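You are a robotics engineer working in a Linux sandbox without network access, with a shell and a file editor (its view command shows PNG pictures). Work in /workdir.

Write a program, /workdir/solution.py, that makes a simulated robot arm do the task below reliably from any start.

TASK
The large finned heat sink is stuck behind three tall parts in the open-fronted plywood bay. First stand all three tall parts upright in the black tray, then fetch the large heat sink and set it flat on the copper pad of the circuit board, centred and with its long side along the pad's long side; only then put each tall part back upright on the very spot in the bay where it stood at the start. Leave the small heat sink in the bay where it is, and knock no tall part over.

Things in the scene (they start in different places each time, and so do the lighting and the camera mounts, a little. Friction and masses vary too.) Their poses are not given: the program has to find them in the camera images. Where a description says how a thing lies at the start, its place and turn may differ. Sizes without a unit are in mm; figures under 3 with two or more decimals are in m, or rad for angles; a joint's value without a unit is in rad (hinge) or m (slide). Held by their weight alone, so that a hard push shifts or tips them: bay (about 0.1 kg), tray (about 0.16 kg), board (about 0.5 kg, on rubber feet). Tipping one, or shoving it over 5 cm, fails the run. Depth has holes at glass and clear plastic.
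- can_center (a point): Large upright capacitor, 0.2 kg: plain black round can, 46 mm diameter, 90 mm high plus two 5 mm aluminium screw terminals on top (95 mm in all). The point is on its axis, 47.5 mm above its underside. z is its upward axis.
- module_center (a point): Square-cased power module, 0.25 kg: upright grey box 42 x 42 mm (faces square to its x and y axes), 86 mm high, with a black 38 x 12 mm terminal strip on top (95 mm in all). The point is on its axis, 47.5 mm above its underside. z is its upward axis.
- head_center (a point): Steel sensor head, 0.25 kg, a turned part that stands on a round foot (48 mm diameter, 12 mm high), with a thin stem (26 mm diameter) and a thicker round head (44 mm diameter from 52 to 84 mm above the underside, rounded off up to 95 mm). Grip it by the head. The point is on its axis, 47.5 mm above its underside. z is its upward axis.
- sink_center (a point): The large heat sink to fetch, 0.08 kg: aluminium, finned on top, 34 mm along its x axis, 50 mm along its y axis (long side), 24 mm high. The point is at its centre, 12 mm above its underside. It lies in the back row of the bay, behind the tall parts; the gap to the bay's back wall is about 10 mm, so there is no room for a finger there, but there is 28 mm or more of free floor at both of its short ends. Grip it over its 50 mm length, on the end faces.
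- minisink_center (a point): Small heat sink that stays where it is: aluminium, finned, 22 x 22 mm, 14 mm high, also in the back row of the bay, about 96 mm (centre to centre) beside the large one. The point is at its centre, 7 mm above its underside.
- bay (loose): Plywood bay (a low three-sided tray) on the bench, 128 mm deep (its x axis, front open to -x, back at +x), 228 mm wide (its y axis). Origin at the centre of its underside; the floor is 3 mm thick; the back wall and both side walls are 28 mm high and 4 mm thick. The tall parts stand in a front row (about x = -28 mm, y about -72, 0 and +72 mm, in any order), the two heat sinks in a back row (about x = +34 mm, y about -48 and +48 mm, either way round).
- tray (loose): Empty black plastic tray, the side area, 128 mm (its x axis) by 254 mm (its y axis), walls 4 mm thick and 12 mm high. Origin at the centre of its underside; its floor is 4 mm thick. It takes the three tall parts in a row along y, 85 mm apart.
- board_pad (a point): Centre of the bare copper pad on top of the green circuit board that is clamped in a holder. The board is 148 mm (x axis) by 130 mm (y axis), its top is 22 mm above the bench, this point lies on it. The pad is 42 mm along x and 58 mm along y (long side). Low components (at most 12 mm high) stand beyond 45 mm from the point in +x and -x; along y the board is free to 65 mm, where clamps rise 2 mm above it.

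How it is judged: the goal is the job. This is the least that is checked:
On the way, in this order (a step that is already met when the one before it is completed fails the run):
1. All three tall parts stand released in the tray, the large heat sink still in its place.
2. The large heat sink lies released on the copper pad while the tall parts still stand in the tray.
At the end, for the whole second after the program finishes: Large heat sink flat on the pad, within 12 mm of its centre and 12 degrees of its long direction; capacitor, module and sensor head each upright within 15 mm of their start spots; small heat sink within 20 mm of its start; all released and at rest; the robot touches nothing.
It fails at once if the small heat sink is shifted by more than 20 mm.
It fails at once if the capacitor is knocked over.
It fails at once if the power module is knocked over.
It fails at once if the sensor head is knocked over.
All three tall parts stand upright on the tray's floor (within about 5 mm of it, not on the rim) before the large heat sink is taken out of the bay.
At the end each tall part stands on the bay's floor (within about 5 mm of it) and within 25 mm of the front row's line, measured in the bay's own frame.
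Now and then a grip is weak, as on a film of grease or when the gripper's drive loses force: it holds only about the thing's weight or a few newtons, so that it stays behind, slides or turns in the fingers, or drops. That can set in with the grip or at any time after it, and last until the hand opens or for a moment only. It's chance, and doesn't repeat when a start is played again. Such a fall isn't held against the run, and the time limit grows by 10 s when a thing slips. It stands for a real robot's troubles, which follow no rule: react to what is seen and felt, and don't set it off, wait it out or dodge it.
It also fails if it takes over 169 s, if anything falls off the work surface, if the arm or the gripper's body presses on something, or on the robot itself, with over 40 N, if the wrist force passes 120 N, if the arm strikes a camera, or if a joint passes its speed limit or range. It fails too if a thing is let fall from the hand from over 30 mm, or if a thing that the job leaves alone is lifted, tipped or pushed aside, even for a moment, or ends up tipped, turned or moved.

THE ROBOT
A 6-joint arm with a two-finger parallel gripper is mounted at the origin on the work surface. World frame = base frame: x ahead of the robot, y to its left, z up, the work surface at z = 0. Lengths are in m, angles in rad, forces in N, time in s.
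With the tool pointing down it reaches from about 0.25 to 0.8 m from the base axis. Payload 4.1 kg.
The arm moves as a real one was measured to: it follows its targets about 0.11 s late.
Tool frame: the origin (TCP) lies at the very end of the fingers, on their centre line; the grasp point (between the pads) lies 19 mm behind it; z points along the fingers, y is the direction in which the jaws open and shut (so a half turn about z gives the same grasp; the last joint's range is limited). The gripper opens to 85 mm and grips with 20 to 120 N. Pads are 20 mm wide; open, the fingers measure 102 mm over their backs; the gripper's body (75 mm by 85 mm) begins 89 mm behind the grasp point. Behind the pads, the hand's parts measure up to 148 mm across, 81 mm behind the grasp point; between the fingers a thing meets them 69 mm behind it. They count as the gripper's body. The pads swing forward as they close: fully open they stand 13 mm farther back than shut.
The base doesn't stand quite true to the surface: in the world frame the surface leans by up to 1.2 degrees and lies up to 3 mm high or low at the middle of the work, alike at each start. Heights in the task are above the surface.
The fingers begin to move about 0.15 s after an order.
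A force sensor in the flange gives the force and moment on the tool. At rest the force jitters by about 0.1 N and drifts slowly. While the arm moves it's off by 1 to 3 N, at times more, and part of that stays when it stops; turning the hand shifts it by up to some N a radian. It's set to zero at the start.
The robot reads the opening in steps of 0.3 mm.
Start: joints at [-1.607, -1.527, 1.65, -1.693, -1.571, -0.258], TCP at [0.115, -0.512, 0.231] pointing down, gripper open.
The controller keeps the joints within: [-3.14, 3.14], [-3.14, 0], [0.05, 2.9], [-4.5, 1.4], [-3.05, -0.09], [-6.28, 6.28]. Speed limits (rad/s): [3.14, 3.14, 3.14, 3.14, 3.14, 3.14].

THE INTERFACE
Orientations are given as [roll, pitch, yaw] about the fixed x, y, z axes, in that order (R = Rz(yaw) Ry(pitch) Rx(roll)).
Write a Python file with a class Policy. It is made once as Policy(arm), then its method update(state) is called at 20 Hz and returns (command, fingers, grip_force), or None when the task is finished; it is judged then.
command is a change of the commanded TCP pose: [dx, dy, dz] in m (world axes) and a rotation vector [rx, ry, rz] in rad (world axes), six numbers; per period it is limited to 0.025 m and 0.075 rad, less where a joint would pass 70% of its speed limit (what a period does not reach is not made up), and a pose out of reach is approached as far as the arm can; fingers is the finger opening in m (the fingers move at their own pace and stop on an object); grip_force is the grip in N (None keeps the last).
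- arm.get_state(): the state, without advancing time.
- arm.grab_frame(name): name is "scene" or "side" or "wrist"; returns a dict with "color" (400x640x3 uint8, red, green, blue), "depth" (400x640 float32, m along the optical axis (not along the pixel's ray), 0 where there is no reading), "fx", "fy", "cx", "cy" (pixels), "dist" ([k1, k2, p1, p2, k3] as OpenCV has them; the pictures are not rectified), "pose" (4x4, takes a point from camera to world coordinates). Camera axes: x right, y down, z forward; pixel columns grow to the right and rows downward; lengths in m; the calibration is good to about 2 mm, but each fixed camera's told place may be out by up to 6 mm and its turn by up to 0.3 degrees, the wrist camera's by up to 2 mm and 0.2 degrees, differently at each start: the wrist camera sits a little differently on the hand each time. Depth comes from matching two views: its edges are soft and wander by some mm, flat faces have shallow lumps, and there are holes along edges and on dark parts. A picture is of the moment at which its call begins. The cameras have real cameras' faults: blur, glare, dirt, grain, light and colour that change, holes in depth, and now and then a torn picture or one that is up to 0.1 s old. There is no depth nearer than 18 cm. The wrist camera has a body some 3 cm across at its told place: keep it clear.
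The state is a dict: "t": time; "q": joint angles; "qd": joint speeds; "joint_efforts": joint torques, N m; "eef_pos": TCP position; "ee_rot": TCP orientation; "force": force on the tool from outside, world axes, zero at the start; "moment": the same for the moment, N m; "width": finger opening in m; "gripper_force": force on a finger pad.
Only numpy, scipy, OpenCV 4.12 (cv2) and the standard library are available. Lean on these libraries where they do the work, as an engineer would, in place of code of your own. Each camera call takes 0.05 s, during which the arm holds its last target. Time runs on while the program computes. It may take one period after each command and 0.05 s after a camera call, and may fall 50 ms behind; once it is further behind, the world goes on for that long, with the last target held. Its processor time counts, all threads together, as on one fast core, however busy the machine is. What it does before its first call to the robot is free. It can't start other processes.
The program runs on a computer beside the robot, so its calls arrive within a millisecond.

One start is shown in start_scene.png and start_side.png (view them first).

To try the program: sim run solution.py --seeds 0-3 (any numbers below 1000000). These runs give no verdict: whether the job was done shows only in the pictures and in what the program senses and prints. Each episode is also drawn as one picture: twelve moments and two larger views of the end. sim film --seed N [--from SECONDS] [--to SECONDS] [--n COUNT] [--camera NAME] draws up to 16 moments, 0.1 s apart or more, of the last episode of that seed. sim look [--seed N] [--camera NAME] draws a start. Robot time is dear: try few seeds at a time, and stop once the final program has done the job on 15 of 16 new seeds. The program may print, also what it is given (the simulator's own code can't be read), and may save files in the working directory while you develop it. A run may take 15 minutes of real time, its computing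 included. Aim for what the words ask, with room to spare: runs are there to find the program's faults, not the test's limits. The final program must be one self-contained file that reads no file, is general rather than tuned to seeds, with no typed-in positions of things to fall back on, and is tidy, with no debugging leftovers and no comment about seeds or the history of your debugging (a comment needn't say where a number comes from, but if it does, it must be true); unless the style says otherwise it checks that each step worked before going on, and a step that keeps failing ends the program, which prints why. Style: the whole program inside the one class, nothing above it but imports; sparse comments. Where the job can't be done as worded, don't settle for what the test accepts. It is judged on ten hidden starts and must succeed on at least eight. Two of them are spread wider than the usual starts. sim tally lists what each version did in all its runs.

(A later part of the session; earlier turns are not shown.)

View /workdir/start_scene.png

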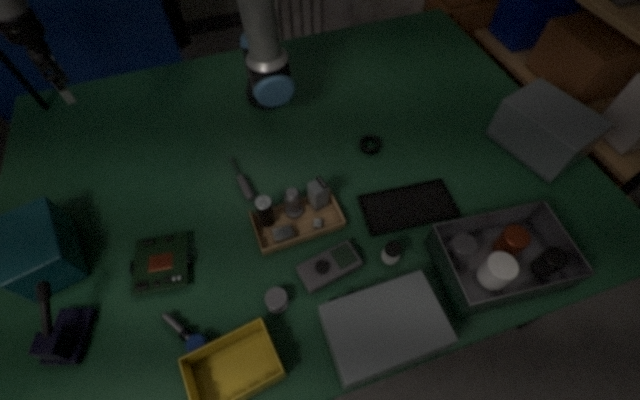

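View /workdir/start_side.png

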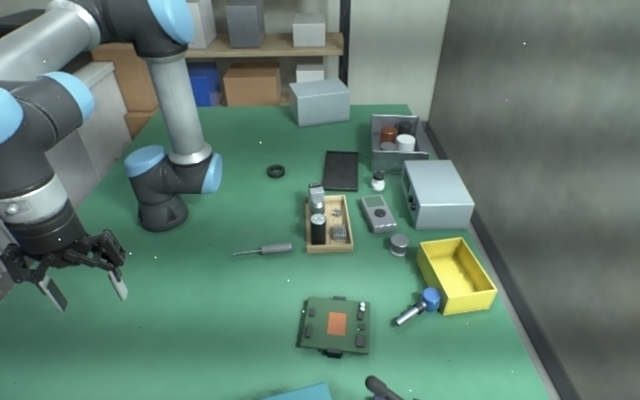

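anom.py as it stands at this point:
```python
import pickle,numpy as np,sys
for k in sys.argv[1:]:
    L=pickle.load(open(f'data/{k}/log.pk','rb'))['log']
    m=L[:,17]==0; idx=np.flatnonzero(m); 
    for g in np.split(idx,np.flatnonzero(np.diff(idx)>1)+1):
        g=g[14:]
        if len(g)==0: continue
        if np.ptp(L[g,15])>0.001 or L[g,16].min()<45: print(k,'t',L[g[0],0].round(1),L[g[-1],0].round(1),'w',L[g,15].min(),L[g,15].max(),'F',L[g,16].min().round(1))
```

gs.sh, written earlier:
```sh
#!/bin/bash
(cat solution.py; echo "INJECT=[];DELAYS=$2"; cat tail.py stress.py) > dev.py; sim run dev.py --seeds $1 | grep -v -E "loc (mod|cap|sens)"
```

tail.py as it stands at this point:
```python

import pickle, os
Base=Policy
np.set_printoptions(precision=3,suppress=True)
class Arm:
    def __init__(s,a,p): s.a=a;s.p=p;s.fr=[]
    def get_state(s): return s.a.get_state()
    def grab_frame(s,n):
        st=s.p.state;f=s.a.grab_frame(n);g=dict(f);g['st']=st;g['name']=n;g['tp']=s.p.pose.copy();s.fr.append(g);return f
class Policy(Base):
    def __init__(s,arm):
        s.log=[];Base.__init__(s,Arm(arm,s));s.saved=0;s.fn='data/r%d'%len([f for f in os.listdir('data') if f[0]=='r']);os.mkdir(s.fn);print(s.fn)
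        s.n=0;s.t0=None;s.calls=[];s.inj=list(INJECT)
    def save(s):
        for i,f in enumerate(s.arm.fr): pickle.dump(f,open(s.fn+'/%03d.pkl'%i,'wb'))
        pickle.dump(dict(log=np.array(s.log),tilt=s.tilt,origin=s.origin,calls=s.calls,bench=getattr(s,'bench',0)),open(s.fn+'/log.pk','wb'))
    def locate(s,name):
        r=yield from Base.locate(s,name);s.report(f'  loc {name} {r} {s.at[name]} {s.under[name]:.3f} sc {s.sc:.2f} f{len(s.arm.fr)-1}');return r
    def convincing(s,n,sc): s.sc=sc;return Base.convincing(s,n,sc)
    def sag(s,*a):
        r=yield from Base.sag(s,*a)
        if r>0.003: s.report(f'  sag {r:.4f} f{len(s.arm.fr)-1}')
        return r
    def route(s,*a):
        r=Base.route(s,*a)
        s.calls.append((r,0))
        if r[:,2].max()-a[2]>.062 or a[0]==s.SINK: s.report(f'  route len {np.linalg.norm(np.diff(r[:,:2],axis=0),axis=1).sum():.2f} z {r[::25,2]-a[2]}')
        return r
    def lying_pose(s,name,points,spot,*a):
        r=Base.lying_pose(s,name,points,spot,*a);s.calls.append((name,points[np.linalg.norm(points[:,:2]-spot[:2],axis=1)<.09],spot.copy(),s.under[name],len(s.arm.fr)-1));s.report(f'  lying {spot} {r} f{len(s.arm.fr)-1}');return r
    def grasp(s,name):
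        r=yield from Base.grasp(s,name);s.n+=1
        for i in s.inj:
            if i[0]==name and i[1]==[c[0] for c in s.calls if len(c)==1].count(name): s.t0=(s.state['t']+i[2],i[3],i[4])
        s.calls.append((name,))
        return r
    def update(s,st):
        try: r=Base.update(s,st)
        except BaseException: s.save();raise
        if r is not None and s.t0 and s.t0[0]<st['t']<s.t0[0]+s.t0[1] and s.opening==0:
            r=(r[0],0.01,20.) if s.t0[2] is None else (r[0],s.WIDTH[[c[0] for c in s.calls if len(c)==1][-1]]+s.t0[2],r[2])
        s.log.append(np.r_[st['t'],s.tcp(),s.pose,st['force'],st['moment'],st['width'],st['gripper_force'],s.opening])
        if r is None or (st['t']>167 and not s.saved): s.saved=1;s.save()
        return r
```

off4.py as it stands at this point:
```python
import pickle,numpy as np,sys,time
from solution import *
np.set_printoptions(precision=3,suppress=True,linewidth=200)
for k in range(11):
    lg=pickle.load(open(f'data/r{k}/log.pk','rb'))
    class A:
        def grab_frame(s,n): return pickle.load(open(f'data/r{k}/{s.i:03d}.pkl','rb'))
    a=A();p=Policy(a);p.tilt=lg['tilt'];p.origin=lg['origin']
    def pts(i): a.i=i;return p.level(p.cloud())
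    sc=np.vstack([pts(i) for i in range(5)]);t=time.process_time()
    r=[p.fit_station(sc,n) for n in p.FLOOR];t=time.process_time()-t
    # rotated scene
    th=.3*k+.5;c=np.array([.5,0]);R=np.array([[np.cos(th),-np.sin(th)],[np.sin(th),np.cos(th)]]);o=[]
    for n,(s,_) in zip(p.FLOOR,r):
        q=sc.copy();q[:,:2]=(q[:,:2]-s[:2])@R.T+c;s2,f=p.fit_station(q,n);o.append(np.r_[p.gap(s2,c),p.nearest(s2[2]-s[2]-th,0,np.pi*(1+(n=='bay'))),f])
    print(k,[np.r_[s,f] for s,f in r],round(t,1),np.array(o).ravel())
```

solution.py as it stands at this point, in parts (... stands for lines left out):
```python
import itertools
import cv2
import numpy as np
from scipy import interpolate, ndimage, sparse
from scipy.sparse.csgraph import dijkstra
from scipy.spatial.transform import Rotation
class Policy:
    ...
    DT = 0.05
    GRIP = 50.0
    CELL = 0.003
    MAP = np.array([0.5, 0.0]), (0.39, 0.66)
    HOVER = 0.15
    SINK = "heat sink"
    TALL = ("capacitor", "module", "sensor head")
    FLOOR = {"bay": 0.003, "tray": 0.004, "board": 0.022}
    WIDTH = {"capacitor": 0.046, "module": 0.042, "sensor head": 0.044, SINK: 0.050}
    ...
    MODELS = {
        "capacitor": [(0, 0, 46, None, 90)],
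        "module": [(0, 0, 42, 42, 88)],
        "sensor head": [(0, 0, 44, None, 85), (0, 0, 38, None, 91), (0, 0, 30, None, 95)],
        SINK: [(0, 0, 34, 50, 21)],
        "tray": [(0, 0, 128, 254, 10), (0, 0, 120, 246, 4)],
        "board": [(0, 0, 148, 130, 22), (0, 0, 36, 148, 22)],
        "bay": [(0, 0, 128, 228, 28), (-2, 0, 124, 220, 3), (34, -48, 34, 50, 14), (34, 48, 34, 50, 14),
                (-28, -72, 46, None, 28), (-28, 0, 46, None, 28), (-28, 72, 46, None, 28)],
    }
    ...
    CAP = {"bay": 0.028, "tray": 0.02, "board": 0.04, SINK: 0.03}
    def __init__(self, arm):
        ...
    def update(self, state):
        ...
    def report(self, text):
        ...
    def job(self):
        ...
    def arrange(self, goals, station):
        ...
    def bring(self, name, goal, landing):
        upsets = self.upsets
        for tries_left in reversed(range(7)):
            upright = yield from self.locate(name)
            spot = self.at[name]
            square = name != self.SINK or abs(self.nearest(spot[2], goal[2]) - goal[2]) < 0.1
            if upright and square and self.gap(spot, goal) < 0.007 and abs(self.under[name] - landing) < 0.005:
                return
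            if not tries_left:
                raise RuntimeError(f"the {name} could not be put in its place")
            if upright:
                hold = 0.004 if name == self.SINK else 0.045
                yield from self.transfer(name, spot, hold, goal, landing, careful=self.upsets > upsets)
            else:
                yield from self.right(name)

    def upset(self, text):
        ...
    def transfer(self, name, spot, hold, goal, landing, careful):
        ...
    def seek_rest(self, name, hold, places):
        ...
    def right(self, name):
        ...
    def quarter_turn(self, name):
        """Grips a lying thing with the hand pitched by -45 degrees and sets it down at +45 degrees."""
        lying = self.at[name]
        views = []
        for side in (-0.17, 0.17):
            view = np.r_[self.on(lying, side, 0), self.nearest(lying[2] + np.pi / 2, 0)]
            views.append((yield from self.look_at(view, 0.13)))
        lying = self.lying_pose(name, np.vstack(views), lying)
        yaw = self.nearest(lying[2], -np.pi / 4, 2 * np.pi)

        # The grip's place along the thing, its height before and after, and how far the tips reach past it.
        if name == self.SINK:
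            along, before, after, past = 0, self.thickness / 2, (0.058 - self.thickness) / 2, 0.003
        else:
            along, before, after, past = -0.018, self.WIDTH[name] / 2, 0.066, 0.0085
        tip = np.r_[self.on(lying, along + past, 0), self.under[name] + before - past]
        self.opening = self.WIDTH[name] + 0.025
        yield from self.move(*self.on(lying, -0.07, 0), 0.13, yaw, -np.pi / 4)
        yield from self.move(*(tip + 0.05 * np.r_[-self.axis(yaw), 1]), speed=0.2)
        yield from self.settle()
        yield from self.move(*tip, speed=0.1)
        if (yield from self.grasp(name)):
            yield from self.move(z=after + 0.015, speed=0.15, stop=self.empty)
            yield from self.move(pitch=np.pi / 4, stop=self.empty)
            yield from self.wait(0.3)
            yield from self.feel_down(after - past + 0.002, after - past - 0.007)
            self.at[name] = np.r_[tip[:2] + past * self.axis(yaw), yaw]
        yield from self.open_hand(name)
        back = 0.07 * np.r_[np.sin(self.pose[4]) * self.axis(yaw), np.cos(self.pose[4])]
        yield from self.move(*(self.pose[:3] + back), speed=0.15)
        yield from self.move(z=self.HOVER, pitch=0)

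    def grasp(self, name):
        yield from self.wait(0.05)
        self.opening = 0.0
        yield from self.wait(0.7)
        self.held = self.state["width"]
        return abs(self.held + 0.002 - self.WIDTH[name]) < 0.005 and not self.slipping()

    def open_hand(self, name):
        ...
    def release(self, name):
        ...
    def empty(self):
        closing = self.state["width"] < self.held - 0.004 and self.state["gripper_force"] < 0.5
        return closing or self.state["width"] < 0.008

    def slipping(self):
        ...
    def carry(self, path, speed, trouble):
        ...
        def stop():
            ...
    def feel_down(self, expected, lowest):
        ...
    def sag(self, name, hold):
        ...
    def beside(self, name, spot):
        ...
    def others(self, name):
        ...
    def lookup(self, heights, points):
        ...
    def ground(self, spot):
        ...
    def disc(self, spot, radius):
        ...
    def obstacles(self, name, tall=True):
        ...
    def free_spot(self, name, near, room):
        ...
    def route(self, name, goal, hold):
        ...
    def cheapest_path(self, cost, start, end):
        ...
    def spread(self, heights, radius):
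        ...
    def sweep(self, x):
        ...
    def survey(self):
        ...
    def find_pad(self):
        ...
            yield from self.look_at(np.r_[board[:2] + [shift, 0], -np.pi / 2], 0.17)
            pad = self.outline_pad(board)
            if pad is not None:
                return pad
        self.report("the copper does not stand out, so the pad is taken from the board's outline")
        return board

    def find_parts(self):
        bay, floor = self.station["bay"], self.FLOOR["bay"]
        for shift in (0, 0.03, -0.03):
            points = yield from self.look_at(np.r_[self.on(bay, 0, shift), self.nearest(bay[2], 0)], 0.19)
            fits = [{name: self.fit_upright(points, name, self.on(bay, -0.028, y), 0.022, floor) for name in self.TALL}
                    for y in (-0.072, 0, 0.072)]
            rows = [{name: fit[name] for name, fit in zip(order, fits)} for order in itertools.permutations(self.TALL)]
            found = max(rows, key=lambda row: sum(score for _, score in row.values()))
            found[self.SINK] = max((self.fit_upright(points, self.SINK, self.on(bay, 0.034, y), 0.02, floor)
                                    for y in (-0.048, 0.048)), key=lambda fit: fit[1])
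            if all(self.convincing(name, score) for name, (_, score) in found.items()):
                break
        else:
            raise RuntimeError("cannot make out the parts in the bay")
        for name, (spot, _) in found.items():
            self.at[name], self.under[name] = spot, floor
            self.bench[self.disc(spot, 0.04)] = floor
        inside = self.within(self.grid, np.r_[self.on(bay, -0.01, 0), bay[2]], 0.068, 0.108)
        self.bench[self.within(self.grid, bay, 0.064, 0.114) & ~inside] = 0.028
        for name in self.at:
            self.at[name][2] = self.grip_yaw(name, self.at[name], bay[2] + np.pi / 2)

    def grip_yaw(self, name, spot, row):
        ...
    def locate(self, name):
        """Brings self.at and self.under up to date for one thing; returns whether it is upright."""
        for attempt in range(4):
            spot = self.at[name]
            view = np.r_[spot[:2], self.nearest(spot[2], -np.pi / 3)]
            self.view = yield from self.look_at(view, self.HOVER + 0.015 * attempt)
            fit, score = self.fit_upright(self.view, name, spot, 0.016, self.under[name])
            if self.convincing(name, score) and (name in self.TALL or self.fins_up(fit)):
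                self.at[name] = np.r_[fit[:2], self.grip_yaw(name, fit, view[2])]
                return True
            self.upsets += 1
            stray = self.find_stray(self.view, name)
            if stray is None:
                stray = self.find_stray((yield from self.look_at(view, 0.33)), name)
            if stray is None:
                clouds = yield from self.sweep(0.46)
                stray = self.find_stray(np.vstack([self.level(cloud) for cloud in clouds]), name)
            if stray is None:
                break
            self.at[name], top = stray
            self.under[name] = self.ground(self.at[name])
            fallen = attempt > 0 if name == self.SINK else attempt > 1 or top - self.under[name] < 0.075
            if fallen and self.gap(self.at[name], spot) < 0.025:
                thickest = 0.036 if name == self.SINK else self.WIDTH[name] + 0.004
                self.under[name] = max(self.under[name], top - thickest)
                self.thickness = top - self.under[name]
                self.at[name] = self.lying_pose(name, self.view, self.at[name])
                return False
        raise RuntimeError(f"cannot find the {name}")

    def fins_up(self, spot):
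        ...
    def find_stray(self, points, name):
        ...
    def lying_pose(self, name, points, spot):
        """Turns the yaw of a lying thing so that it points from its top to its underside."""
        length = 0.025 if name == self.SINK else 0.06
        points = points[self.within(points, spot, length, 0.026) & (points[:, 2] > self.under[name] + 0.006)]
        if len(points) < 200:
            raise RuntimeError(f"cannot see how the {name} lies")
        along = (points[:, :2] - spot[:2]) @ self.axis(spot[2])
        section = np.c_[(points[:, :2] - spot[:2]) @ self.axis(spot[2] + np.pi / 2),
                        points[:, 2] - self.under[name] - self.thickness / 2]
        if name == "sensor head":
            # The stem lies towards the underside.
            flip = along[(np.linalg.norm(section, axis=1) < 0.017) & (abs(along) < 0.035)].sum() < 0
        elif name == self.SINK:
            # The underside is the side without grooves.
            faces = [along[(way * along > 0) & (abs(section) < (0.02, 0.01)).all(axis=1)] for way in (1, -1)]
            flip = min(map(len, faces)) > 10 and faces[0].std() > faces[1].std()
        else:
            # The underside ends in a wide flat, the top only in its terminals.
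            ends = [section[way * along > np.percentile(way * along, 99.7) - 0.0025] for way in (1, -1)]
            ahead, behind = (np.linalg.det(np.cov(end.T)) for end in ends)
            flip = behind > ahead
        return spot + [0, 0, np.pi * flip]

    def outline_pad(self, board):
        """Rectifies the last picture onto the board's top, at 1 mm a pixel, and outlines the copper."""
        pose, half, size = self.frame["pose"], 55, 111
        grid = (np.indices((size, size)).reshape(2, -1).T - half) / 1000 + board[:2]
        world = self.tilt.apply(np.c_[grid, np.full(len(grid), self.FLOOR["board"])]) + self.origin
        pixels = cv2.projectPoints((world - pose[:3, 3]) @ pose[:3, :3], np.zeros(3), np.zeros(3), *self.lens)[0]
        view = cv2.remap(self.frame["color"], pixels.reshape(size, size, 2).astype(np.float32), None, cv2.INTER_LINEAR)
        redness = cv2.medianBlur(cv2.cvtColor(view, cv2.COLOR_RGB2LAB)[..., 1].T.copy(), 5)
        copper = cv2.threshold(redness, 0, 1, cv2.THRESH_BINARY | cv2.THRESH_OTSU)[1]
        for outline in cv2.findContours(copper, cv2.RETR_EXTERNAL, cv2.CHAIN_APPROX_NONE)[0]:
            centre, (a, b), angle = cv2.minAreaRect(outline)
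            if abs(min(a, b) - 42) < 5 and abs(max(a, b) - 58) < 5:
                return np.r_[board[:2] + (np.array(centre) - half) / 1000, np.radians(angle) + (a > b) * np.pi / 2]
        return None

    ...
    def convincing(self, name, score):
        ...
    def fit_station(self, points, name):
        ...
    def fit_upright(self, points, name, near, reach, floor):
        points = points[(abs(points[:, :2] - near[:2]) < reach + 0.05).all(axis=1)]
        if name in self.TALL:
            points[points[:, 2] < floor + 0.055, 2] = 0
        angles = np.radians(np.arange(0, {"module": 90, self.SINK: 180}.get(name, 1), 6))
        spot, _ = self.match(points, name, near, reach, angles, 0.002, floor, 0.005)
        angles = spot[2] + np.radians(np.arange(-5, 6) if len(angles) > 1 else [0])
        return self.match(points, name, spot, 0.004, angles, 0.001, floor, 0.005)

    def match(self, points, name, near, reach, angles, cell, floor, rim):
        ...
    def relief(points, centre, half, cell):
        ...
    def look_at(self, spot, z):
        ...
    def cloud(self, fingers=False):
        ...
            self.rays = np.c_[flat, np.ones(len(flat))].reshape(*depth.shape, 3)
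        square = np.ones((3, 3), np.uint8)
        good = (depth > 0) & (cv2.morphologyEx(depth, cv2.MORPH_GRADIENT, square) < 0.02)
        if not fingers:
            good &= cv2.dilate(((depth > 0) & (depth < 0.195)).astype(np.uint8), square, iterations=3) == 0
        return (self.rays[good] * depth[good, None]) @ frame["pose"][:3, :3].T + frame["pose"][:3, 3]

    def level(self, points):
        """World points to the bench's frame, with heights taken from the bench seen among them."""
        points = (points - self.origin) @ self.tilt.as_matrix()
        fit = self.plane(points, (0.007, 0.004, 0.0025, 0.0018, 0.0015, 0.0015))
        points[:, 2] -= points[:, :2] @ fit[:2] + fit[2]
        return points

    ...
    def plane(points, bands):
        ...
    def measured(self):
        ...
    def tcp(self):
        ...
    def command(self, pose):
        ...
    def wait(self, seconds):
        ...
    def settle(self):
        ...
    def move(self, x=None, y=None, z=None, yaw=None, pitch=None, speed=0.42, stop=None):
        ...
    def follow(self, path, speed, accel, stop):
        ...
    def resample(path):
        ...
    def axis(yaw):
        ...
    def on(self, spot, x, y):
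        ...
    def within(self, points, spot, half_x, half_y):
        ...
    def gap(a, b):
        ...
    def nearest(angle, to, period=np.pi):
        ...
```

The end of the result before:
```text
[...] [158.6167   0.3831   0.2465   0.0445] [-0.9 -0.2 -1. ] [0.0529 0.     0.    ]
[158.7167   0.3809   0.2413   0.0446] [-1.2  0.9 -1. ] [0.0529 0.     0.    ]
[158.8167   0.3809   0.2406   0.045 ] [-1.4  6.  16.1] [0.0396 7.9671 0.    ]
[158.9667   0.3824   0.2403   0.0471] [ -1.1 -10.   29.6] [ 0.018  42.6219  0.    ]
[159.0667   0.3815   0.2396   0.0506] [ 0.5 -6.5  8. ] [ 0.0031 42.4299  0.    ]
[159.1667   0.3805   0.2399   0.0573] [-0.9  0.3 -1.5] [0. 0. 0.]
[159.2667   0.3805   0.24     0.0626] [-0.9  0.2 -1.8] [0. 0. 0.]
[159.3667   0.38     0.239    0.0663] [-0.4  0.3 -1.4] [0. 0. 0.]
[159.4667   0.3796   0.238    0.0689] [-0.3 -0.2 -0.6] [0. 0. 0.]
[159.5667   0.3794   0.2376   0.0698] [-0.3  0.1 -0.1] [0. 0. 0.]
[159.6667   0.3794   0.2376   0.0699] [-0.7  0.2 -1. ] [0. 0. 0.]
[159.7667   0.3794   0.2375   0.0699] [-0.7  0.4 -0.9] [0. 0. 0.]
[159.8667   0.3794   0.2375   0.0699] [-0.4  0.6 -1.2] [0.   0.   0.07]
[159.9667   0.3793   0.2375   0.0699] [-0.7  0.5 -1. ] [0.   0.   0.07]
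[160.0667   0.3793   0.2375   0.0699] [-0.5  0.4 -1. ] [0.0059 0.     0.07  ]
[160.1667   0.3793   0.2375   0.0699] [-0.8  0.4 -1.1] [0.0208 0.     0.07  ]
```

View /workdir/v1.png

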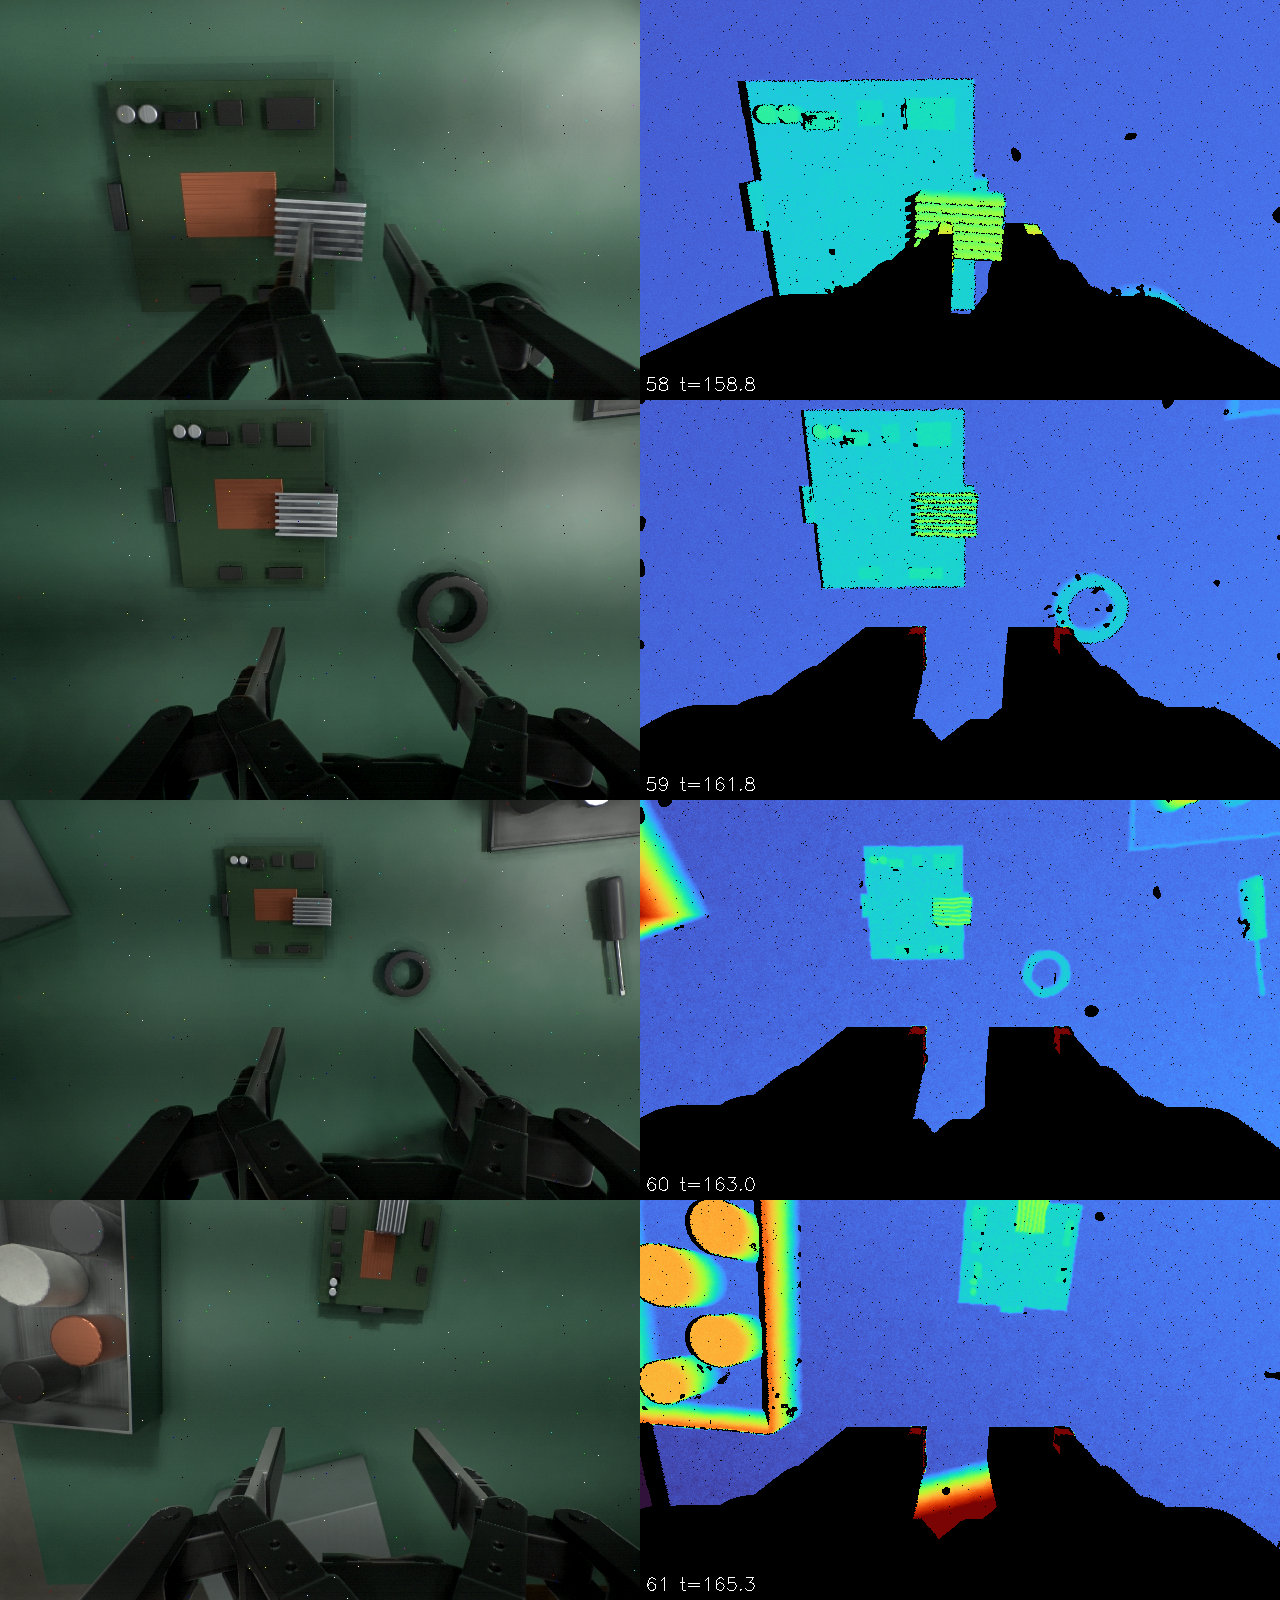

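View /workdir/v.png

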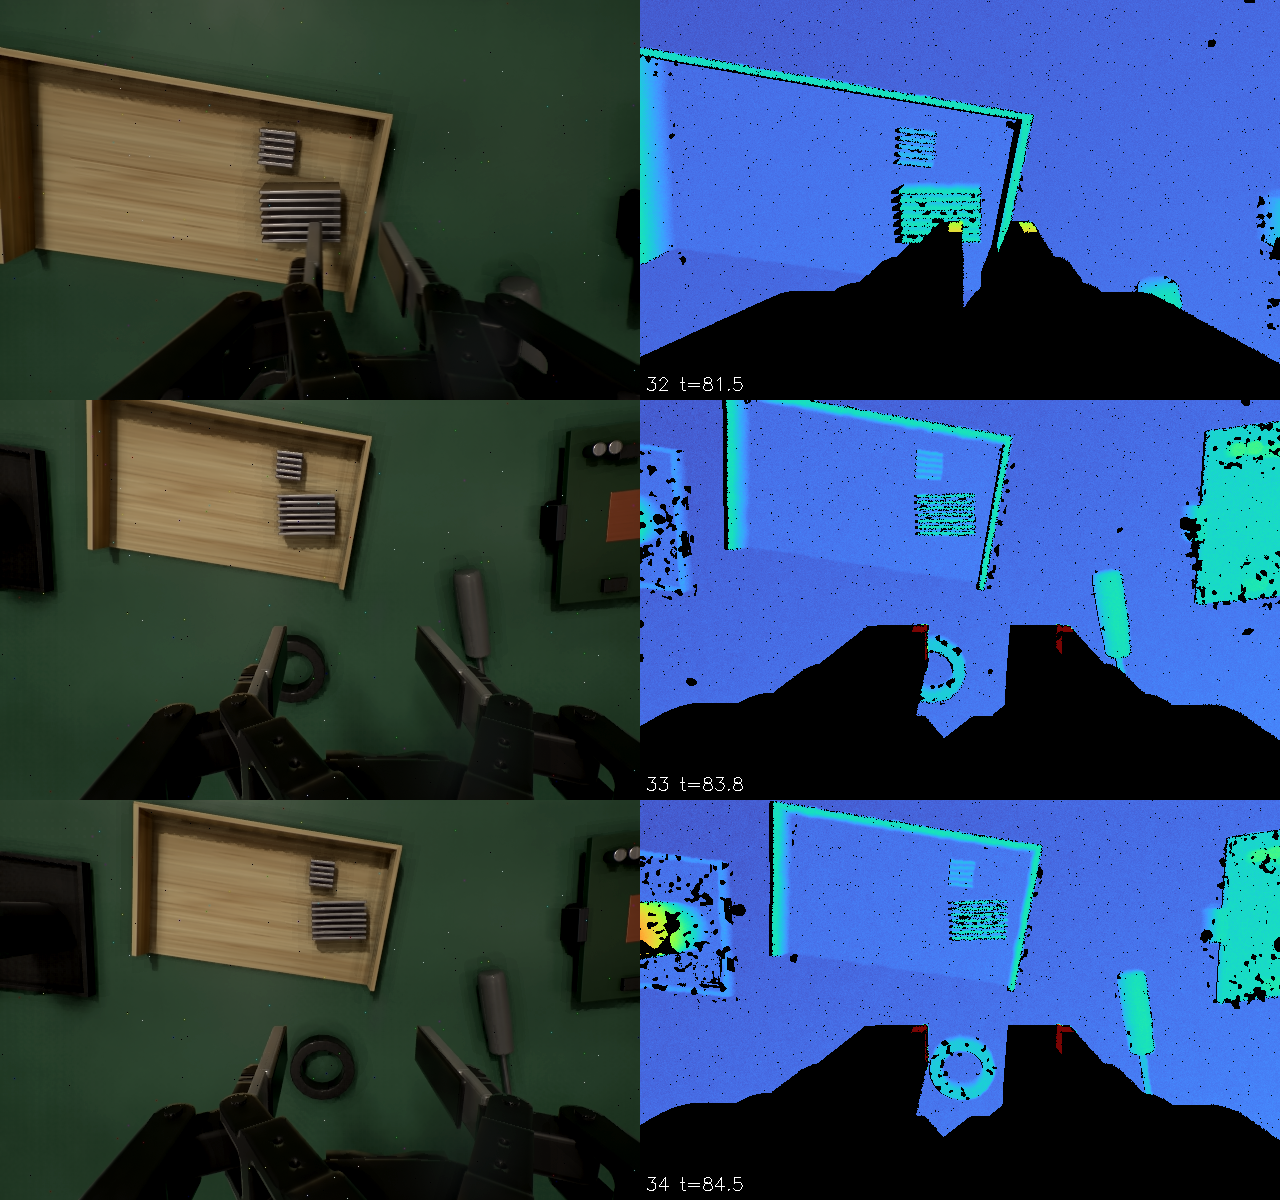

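```bash
cd /workdir; cat > off8.py <<'E'
import pickle,numpy as np,sys
from solution import *
lg=pickle.load(open('data/r24/log.pk','rb'))
class A:
    def grab_frame(s,n): return s.f
a=A();p=Policy(a);p.tilt=lg['tilt'];p.origin=lg['origin'];p.bench=lg['bench']
p.at={p.SINK:np.array([.379,.2375,0])};T=[]
for i in (59,60):
    a.f=pickle.load(open(f'data/r24/{i:03d}.pkl','rb'));P=p.level(p.cloud());h,c=p.relief(P,*p.MAP,p.CELL);p.grid=c+np.moveaxis(np.indices(h.shape),0,-1)*p.CELL
    print(p.find_stray(P,p.SINK),p.fit_station(P,'board'))
    new=(h>p.bench+.012)&(h>p.spread(p.bench,.006)+.004)
    T.append(np.hstack([x[50:150,260:380] for x in (h/.06*255,p.bench/.06*255,new*255)]))
cv2.imwrite('v.png',cv2.resize(np.vstack(T).clip(0,255).astype(np.uint8),None,fx=3,fy=3,interpolation=0))
E
python3 off8.py
```

View /workdir/v.png

```text
None (array([ 0.4       ,  0.314     , -0.06981317]), 0.9027410745620728)
None (array([ 0.398     ,  0.314     , -0.06981317]), 0.9113350510597229)
```

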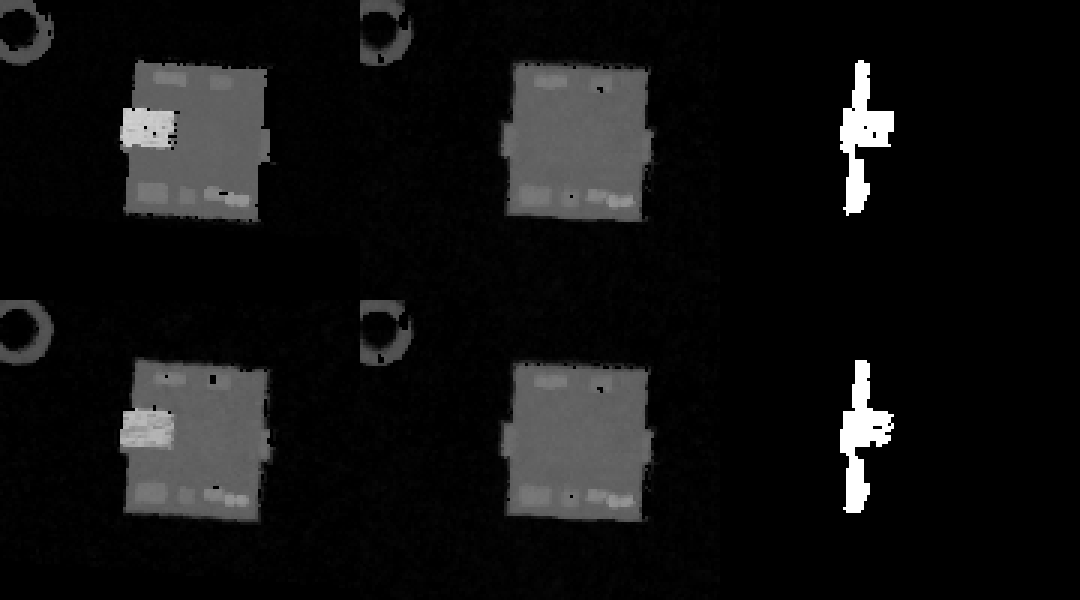

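```bash
cd /workdir; python3 - <<'E'
s=open('solution.py').read()
def rep(a,b):
    global s
    assert s.count(a)==1,a
    s=s.replace(a,b)
rep('''        self.opening = 0.0
''','''        # Not fully shut: the pads swing forward as they close and would dig at a dropped thing.
        self.opening = self.WIDTH[name] - 0.011
''')
rep('''        closing = self.state["width"] < self.held - 0.004 and self.state["gripper_force"] < 0.5
        return closing or self.state["width"] < 0.008
''','''        return self.state["width"] < self.held - 0.004 and self.state["gripper_force"] < 0.5
''')
rep('''            spot = self.at[name]
            square''','''            spot = self.at[name]
            if name == self.SINK and self.gap(spot, goal) < 0.05:
                goal[:] = self.track_pad(goal)
            square''')
rep('''    def find_parts(self):''','''    def track_pad(self, pad):
        """The pad's spot, corrected from the last view if the board has been nudged."""
        board, score = self.match(self.view, "board", pad, 0.05, pad[2] + np.linspace(-0.2, 0.2, 21), 0.002, 0.0, 0.008)
        nudged = self.gap(board, pad) > 0.006 or abs(board[2] - pad[2]) > 0.07
        return board if nudged and self.convincing("board", score) else pad

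    def find_parts(self):''')
open('solution.py','w').write(s)
t=open('tail.py').read()
t=t.replace("and s.opening==0:","and s.opening<s.WIDTH[[c[0] for c in s.calls if len(c)==1][-1]]:").replace("st['gripper_force'],s.opening])","st['gripper_force'],s.opening*(s.opening>.045)])")
t=t.replace("    def sag(s","    def track_pad(s,p):\n        r=Base.track_pad(s,p)\n        if r is not p: s.report(f'  pad moved {r-p}')\n        return r\n    def sag(s")
open('tail.py','w').write(t)
E
cat > stress2.py <<'E'
    def arrange(s,goals,station):
        if station!='board':
            yield from Base.arrange(s,goals,station);return
        # tip the sink over on purpose, then let the program recover
        site=s.free_spot(s.SINK,s.at[s.SINK],((0.008, 0.1), (0.04, 0.25), (0.12, 0.3)));al=np.arctan2(site[1],site[0])+np.pi/2
        yield from s.locate(s.SINK)
        yield from s.transfer(s.SINK,s.at[s.SINK],.004,np.r_[site,al],0.,False)
        yield from s.locate(s.SINK)
        for k in range(TURNS):
            s.thickness=(.024,.034)[k];s.at[s.SINK][2]=al+FLIP;s.lying_pose=lambda n,p,sp:sp
            yield from s.quarter_turn(s.SINK);del s.lying_pose
        s.report('tipped')
        yield from Base.arrange(s,goals,station);raise RuntimeError('end of test')
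E
for a in "22 2 0" "23 1 np.pi"; do set -- $a; (cat solution.py; echo "INJECT=[];TURNS=$2;FLIP=$3"; cat tail.py stress2.py) > dev.py; sim run dev.py --seeds $1 | grep -v -E "loc (mod|cap|sens)"; done
```

```text
seed 22: ran (152.52 s, 2.22 s of it while the program computed)
  peaks (forces smoothed over 0.04 s; joint_speed as a share of its limit): {'wrist_N': 16.53, 'joint_speed': 0.69}
  printed:
    data/r26
      44.5 s  tray: capacitor (1 mm off), module (1 mm off), sensor head (0 mm off)
      46.8 s    loc heat sink True [ 0.516 -0.054  0.07 ] 0.003 sc 0.81 f19
      49.0 s    route len 0.43 z [0.043 0.04  0.025 0.028 0.032 0.032 0.031 0.025]
      59.0 s    loc heat sink True [ 0.333 -0.268  0.908] 0.000 sc 0.79 f22
      88.1 s  tipped
      92.9 s    lying [ 0.34  -0.257  3.927] [ 0.34  -0.257  3.927] f28
      92.9 s    loc heat sink False [ 0.34  -0.257  3.927] 0.000 sc 0.93 f28
      92.9 s  turning the heat sink over
      96.8 s    lying [ 0.34  -0.257  3.927] [ 0.34  -0.257  7.069] f30
     112.1 s    lying [ 0.343 -0.25   3.927] [ 0.343 -0.25   3.927] f32
     112.1 s    loc heat sink False [ 0.343 -0.25   3.927] 0.000 sc 0.64 f32
     112.1 s  turning the heat sink over
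     116.1 s    lying [ 0.343 -0.25   3.927] [ 0.343 -0.25   7.069] f34
     131.0 s    loc heat sink True [ 0.347 -0.245  0.768] 0.000 sc 0.80 f35
     134.5 s    route len 0.34 z [0.021 0.021 0.021 0.023 0.034 0.04  0.041 0.041]
     137.2 s    sag 0.0039 f37
     143.9 s    loc heat sink True [ 0.513 -0.296 -0.297] 0.022 sc 0.82 f38
     151.1 s    loc heat sink True [ 0.513 -0.296 -0.314] 0.022 sc 0.81 f42
     151.1 s  board: heat sink (2 mm off)
     151.1 s  stopped: end of test
seed 22 drawn, picture: /workdir/pics/film_40_22.png
1 run
seed 23: stopped at 169.01 s: out of time (169.01 s, 2.22 s of it while the program computed)
  peaks (forces smoothed over 0.04 s; joint_speed as a share of its limit): {'wrist_N': 13.7, 'joint_speed': 0.67}
  printed:
    data/r27
      50.6 s  tray: module (0 mm off), sensor head (0 mm off), capacitor (1 mm off)
      53.0 s    loc heat sink True [ 0.466  0.301 -0.07 ] 0.003 sc 0.77 f19
      55.1 s    route len 0.20 z [0.043 0.043 0.041 0.034 0.026 0.022 0.021 0.021]
      60.4 s    loc heat sink True [ 0.272  0.322 -0.716] 0.000 sc 0.79 f22
      75.4 s  tipped
      77.0 s    lying [0.276 0.319 2.356] [0.276 0.319 2.356] f26
      77.0 s    loc heat sink False [0.276 0.319 2.356] 0.000 sc 0.64 f26
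      77.0 s  turning the heat sink over
      81.0 s    lying [0.276 0.319 2.356] [0.276 0.319 5.498] f28
      93.5 s    lying [0.28  0.315 2.356] [0.28  0.315 5.498] f30
      93.5 s    loc heat sink False [0.28  0.315 5.498] 0.000 sc 0.93 f30
      93.5 s  turning the heat sink over
      97.5 s    lying [0.28  0.315 5.498] [0.28  0.315 8.639] f32
     113.2 s    lying [0.28  0.315 2.356] [0.28  0.315 2.356] f34
     113.2 s    loc heat sink False [0.28  0.315 2.356] 0.000 sc 0.93 f34
     113.2 s  turning the heat sink over
     117.3 s    lying [0.28  0.315 2.356] [0.28  0.315 2.356] f36
     137.0 s    lying [0.276 0.316 2.356] [0.276 0.316 2.356] f38
     137.0 s    loc heat sink False [0.276 0.316 2.356] 0.000 sc 0.64 f38
     137.0 s  turning the heat sink over
     141.0 s    lying [0.276 0.316 2.356] [0.276 0.316 5.498] f40
     153.5 s    lying [0.278 0.312 2.356] [0.278 0.312 2.356] f42
     153.5 s    loc heat sink False [0.278 0.312 2.356] 0.000 sc 0.93 f42
     153.5 s  turning the heat sink over
     157.5 s    lying [0.278 0.312 2.356] [0.278 0.312 2.356] f44
seed 23 drawn, picture: /workdir/pics/film_41_23.png
1 run
```

```bash
cd /workdir; cat > off9.py <<'E'
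import pickle,numpy as np,sys,cv2
from solution import *
np.set_printoptions(precision=1,suppress=True,linewidth=200)
rows=[]
for k,fs in (('r26',(34,)),('r27',(28,40))):
  lg=pickle.load(open(f'data/{k}/log.pk','rb'));p=Policy(None);p.tilt=lg['tilt'];p.origin=lg['origin']
  for c in lg['calls']:
    if len(c)!=5 or c[4] not in fs: continue
    name,P,s,u,fi=c
    o=(P-np.r_[s[:2],u+.017])*1000;a=o[:,:2]@p.axis(s[2]);b=o[:,:2]@p.axis(s[2]+np.pi/2);z=o[:,2]
    im=np.zeros((360,480,3),np.uint8)
    m=(abs(b)<20)&(abs(a)<29)&(abs(z)<22);im[(180-z[m]*8).astype(int),(240+a[m]*8).astype(int)]=255
    for sg in (-1,1):
        m=(abs(b)<20)&(abs(z)<10)&(a*sg>0)&(a*sg<25);print(k,fi,sg,m.sum(),np.percentile(a[m]*sg,[5,25,50,75,95]),a[m].std())
    cr=[]
    for i in (fi-2,fi-1,fi):
        f=pickle.load(open(f'data/{k}/{i:03d}.pkl','rb'));w=p.tilt.apply(np.r_[s[:2],.017])+p.origin;l=(w-f['pose'][:3,3])@f['pose'][:3,:3]
        cr.append(cv2.resize(cv2.getRectSubPix(f['color'][...,::-1].copy(),(90,90),(l[0]/l[2]*f['fx']+f['cx'],l[1]/l[2]*f['fy']+f['cy'])),None,fx=4,fy=4))
    rows.append(np.hstack([im]+cr))
cv2.imwrite('v.png',np.vstack(rows))
E
python3 off9.py; python3 anom.py r26 r27
```

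View /workdir/v.png

```text
r26 34 -1 608 [10.1 10.6 10.9 11.1 11.4] 0.3694110941765033
r26 34 1 548 [11.4 11.7 11.9 12.2 12.6] 0.39973240993721443
r27 28 -1 546 [10.6 11.1 12.2 12.9 13.8] 1.0499223354651572
r27 28 1 680 [ 9.  10.1 11.4 12.1 12.9] 1.2078038676507474
r27 40 -1 560 [11.5 11.9 12.1 12.3 12.7] 0.34039425248516186
r27 40 1 706 [10.6 10.9 11.2 11.5 11.8] 0.388039648188159
r27 t 106.3 106.4 w 0.049087000000000006 0.049344 F 11.9
```

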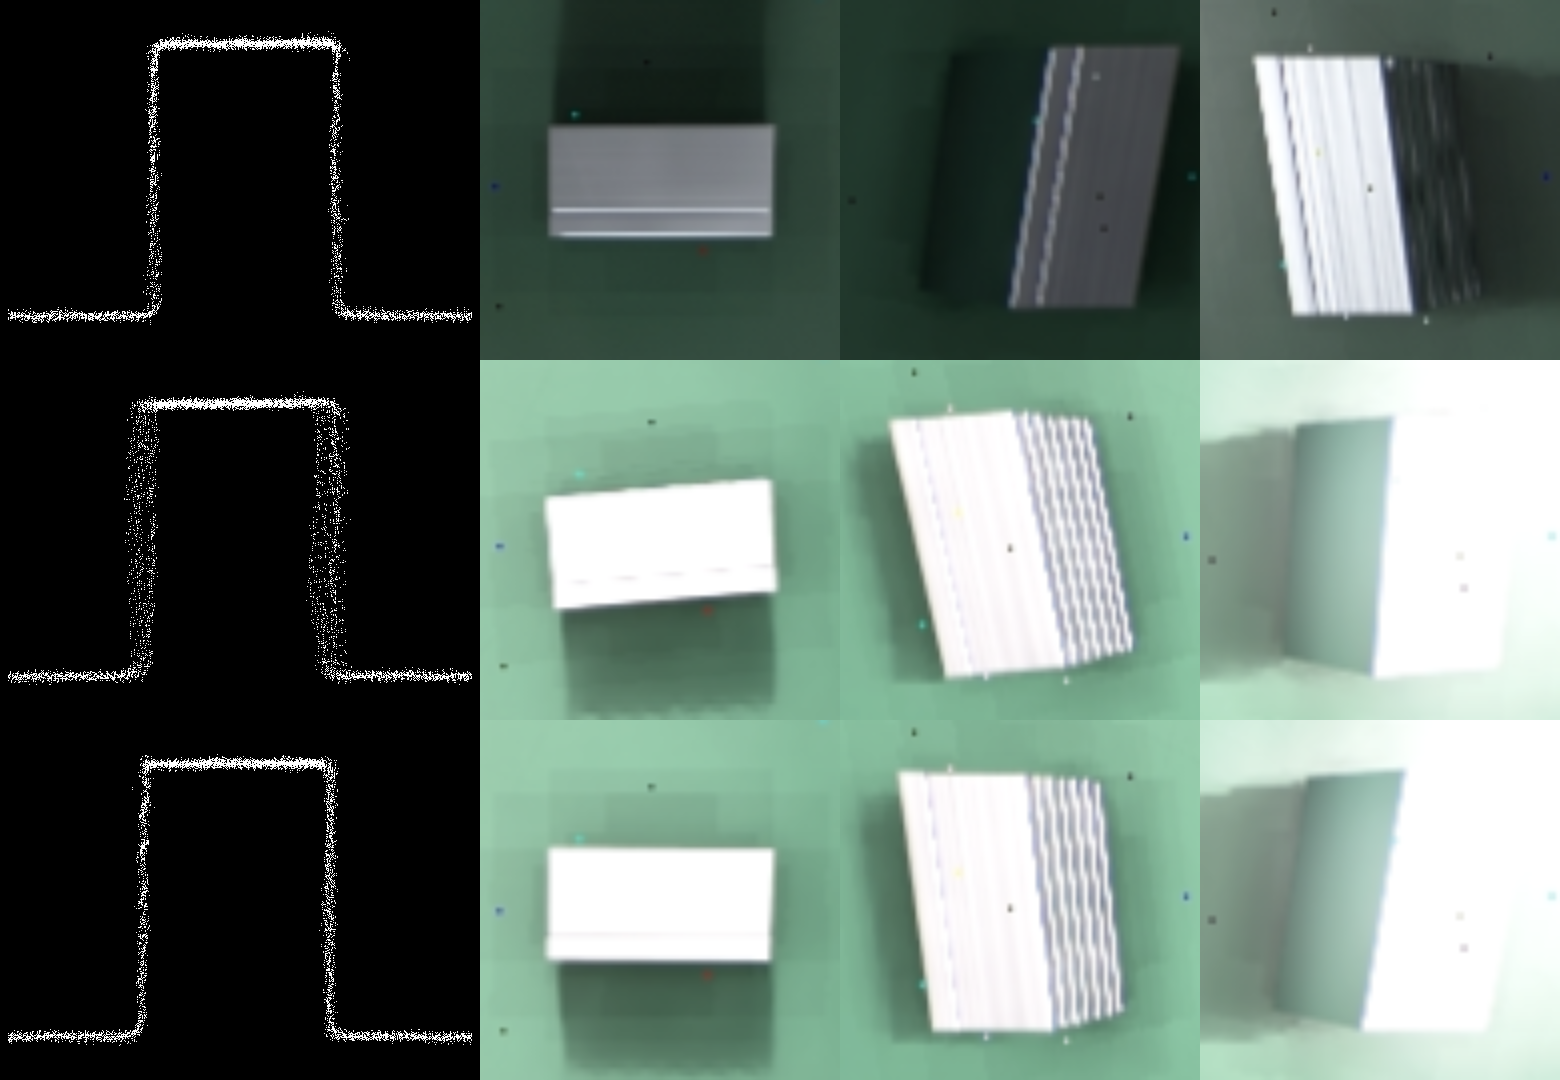

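```bash
cd /workdir; python3 - <<'E'
s=open('solution.py').read()
def rep(a,b):
    global s
    assert s.count(a)==1,a
    s=s.replace(a,b)
def sub(a,b,new):
    global s
    i=s.index(a);j=s.index(b,i);s=s[:i]+new+s[j:]
sub("        views = []\n","        yaw = self.nearest(lying[2], -np.pi / 4",'''        views, stripes = [], []
        for side in (-1, 1):
            view = np.r_[self.on(lying, 0.17 * side, 0), self.nearest(lying[2] + np.pi / 2, 0)]
            views.append((yield from self.look_at(view, 0.13)))
            stripes.append(self.stripes(lying, side))
        if name == self.SINK:
            lying = lying + [0, 0, np.pi * (stripes[1] > stripes[0])]
        else:
            lying = self.lying_pose(name, np.vstack(views), lying)
''')
sub("        elif name == self.SINK:\n            # The underside is","        else:\n            # The underside ends","")
rep('''        length = 0.025 if name == self.SINK else 0.06
''','')
rep("spot, length, 0.026)","spot, 0.06, 0.026)")
rep("of a lying thing so","of a lying tall part so")
rep('''                self.at[name] = self.lying_pose(name, self.view''','''                if name in self.TALL:
                    self.at[name] = self.lying_pose(name, self.view''')
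sub("    def outline_pad","        copper =",'''    def stripes(self, spot, side):
        """How striped one flank of the sink is in the last picture, if it lies on its side."""
        face = [[np.r_[self.on(spot, 0.012 * side, y), z] for y in np.linspace(-0.018, 0.018, 30)]
                for z in np.linspace(0.008, 0.026, 16)]
        grey = cv2.cvtColor(self.rectify(np.array(face)), cv2.COLOR_RGB2GRAY).astype(float)
        return np.percentile(abs(np.diff(grey, 2, axis=0)), 70)

    def outline_pad(self, board):
        """Outlines the copper on the board's top, seen at 1 mm a pixel."""
        half = 55
        across = np.arange(-half, half + 1) / 1000
        x, y = np.meshgrid(board[0] + across, board[1] + across)
        view = self.rectify(np.dstack([x, y, np.full_like(x, self.FLOOR["board"])]))
        redness = cv2.medianBlur(cv2.cvtColor(view, cv2.COLOR_RGB2LAB)[..., 1].copy(), 5)
''')
rep('''    def level(self''','''    def rectify(self, patch):
        """The last picture's colours at a grid of points in the bench's frame."""
        pose = self.frame["pose"]
        local = (self.tilt.apply(patch.reshape(-1, 3)) + self.origin - pose[:3, 3]) @ pose[:3, :3]
        pixels = cv2.projectPoints(local, np.zeros(3), np.zeros(3), *self.lens)[0].astype(np.float32)
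        return cv2.remap(self.frame["color"], pixels.reshape(*patch.shape[:2], 2), None, cv2.INTER_LINEAR)

    def level(self''')
open('solution.py','w').write(s)
E
cat > off10.py <<'E'
import pickle,numpy as np,sys,cv2
from solution import *
class A:
    def grab_frame(s,n): return s.f
for k,fs in (('r26',(34,)),('r27',(28,40))):
  lg=pickle.load(open(f'data/{k}/log.pk','rb'));a=A();p=Policy(a);p.tilt=lg['tilt'];p.origin=lg['origin']
  for c in lg['calls']:
    if len(c)!=5 or c[4] not in fs: continue
    o=[]
    for side,i in ((-1,c[4]-1),(1,c[4])):
        a.f=pickle.load(open(f'data/{k}/{i:03d}.pkl','rb'));p.cloud();o.append(p.stripes(c[2],side))
    print(k,c[4],o)
for k in list(range(28)):
    lg=pickle.load(open(f'data/r{k}/log.pk','rb'));a=A();p=Policy(a);p.tilt=lg['tilt'];p.origin=lg['origin']
    a.f=pickle.load(open(f'data/r{k}/005.pkl','rb'));P=p.level(p.cloud());b,sc=p.fit_station(P,'board');q=p.outline_pad(b)
    print(k,None if q is None else np.round([p.gap(q,b)*1000,np.degrees(p.nearest(q[2]-b[2],0))],1),end='; ')
E
python3 off10.py; awk 'length>120' solution.py;  (cat solution.py; echo "INJECT=[];TURNS=1;FLIP=np.pi"; cat tail.py stress2.py) > dev.py; sim run dev.py --seeds 24 | grep -v -E "loc (mod|cap|sens)"; ./gs.sh 25 '[0.25,0.5,1.3,3.3,2.0,3.6]'
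```

```text
r26 34 [np.float64(1.0), np.float64(8.0)]
r27 28 [np.float64(51.0), np.float64(1.0)]
r27 40 [np.float64(55.299999999999955), np.float64(1.0)]
0 [ 2.1 -0. ]; 1 [ 1.1 -1.3]; 2 [0.7 0.7]; 3 [ 2.  -0.2]; 4 [0.9 0. ]; 5 [ 0.2 -0.1]; 6 [1.1 0.1]; 7 [ 1.4 -0.2]; 8 [0.6 0.3]; 9 [ 0.5 -0.7]; 10 [1.1 0.1]; 11 [1.1 0.1]; 12 [0.5 0. ]; 13 [ 1.7 -0.1]; 14 [ 0.2 -0.3]; 15 [ 0.2 -0.3]; 16 [ 1.5 -0.3]; 17 [1.  0.1]; 18 [0.9 0.1]; 19 [ 1.5 -0.2]; 20 [ 1.4 -0.3]; 21 [1.9 0.1]; 22 [0.8 0. ]; 23 [0.2 0.2]; 24 [1.1 0.5]; 25 [0.8 0.5]; 26 [1.2 0.2]; 27 [ 0.6 -0.3]; seed 24: ran (80.03 s, 1.98 s of it while the program computed)
  peaks (forces smoothed over 0.04 s; joint_speed as a share of its limit): {'wrist_N': 20.08, 'joint_speed': 0.52}
  printed:
    data/r28
      51.1 s  tray: sensor head (2 mm off), capacitor (2 mm off), module (2 mm off)
      53.6 s    loc heat sink True [0.502 0.295 0.   ] 0.003 sc 0.81 f19
      55.8 s  no good grip on the heat sink
      57.7 s    loc heat sink True [0.501 0.297 0.   ] 0.003 sc 0.82 f20
      67.7 s  tipped
      68.3 s    loc heat sink True [0.508 0.282 0.14 ] 0.003 sc 0.71 f23
      71.1 s    route len 0.57 z [0.044 0.038 0.025 0.036 0.036 0.033 0.043 0.044]
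      78.6 s    loc heat sink True [ 0.572 -0.052 -0.052] 0.022 sc 0.83 f26
      78.6 s  board: heat sink (1 mm off)
      78.6 s  stopped: end of test
seed 24 drawn, picture: /workdir/pics/film_42_24.png
1 run
seed 25: stopped at 169.01 s: out of time (169.01 s, 2.4 s of it while the program computed)
  peaks (forces smoothed over 0.04 s; joint_speed as a share of its limit): {'wrist_N': 21.26, 'joint_speed': 0.63}
  printed:
    data/r29
      50.7 s  tray: capacitor (1 mm off), sensor head (1 mm off), module (2 mm off)
      53.3 s    loc heat sink True [ 0.521 -0.29   0.175] 0.003 sc 0.82 f19
      55.5 s    route len 0.99 z [0.043 0.022 0.021 0.021 0.021 0.021 0.021 0.04 ]
      56.1 s    sag 0.0350 f20
      56.1 s  the heat sink slipped on lifting
      58.2 s    loc heat sink True [ 0.518 -0.287  0.175] 0.003 sc 0.83 f21
      61.7 s    route len 0.99 z [0.043 0.022 0.021 0.021 0.021 0.021 0.021 0.04 ]
      71.2 s    loc heat sink True [0.5   0.108 0.262] 0.022 sc 0.82 f24
      71.2 s  ok
      71.8 s    loc heat sink True [0.5   0.108 0.244] 0.022 sc 0.81 f25
      73.9 s    route len 1.01 z [0.041 0.04  0.021 0.021 0.021 0.021 0.021 0.022]
      75.0 s    sag 0.0148 f27
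      75.0 s  the heat sink slipped on the way
      75.0 s    route len 0.01 z [0.04 0.04 0.04 0.04 0.04 0.04 0.04 0.04]
      77.8 s    loc heat sink True [0.503 0.094 0.262] 0.023 sc 0.82 f28
      81.3 s    route len 0.99 z [0.041 0.04  0.021 0.021 0.021 0.021 0.021 0.022]
      81.8 s    sag 0.0031 f29
      91.3 s    loc heat sink True [ 0.52  -0.289  0.192] 0.003 sc 0.83 f31
      91.3 s  ok
      91.9 s    loc heat sink True [ 0.52  -0.289  0.192] 0.003 sc 0.80 f32
      94.0 s    route len 0.99 z [0.043 0.022 0.021 0.021 0.021 0.021 0.021 0.04 ]
      95.9 s    sag 0.0266 f34
      95.9 s  the heat sink slipped on the way
      98.0 s    loc heat sink True [ 0.441 -0.289  0.262] 0.002 sc 0.82 f35
     101.5 s    route len 0.91 z [0.021 0.021 0.021 0.021 0.021 0.021 0.022 0.04 ]
     102.0 s    sag 0.0040 f36
     110.6 s    loc heat sink True [0.501 0.108 0.244] 0.022 sc 0.82 f38
     110.6 s  ok
     111.2 s    loc heat sink True [0.501 0.108 0.244] 0.022 sc 0.81 f39
     113.3 s    route len 1.01 z [0.041 0.04  0.021 0.021 0.021 0.021 0.021 0.022]
     113.8 s    sag 0.0039 f40
     117.2 s    sag 0.0094 f41
     117.2 s  the heat sink slipped on the way
     119.3 s    loc heat sink True [ 0.599 -0.394  0.122] 0.000 sc 0.73 f42
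     123.0 s  no good grip on the heat sink
     124.9 s    loc heat sink True [ 0.602 -0.392  0.122] 0.000 sc 0.79 f43
     128.5 s    route len 0.47 z [0.021 0.021 0.021 0.021 0.021 0.021 0.022 0.038]
     135.6 s    loc heat sink True [ 0.52  -0.288  0.209] 0.003 sc 0.80 f46
     135.6 s  ok
     136.2 s    loc heat sink True [ 0.52  -0.289  0.192] 0.003 sc 0.81 f47
     138.4 s    route len 0.99 z [0.043 0.022 0.021 0.021 0.021 0.021 0.021 0.04 ]
     141.0 s    sag 0.0177 f49
     141.0 s  the heat sink slipped on the way
     143.1 s    loc heat sink True [ 0.365 -0.37   0.07 ] 0.000 sc 0.82 f50
     146.7 s    route len 0.80 z [0.021 0.021 0.021 0.021 0.021 0.021 0.025 0.041]
     155.1 s    loc heat sink True [0.501 0.108 0.244] 0.022 sc 0.82 f53
     155.1 s  ok
     155.6 s    loc heat sink True [0.501 0.108 0.244] 0.022 sc 0.82 f54
     157.7 s    route len 1.01 z [0.041 0.04  0.021 0.021 0.021 0.021 0.021 0.022]
     161.8 s    sag 0.0095 f56
     161.8 s  the heat sink slipped on the way
     164.0 s    loc heat sink True [ 0.537 -0.433  0.436] 0.000 sc 0.63 f57
     167.7 s    route len 0.39 z [0.021 0.021 0.021 0.021 0.021 0.021 0.025 0.04 ]
seed 25 drawn, picture: /workdir/pics/film_43_25.png
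1 run
```

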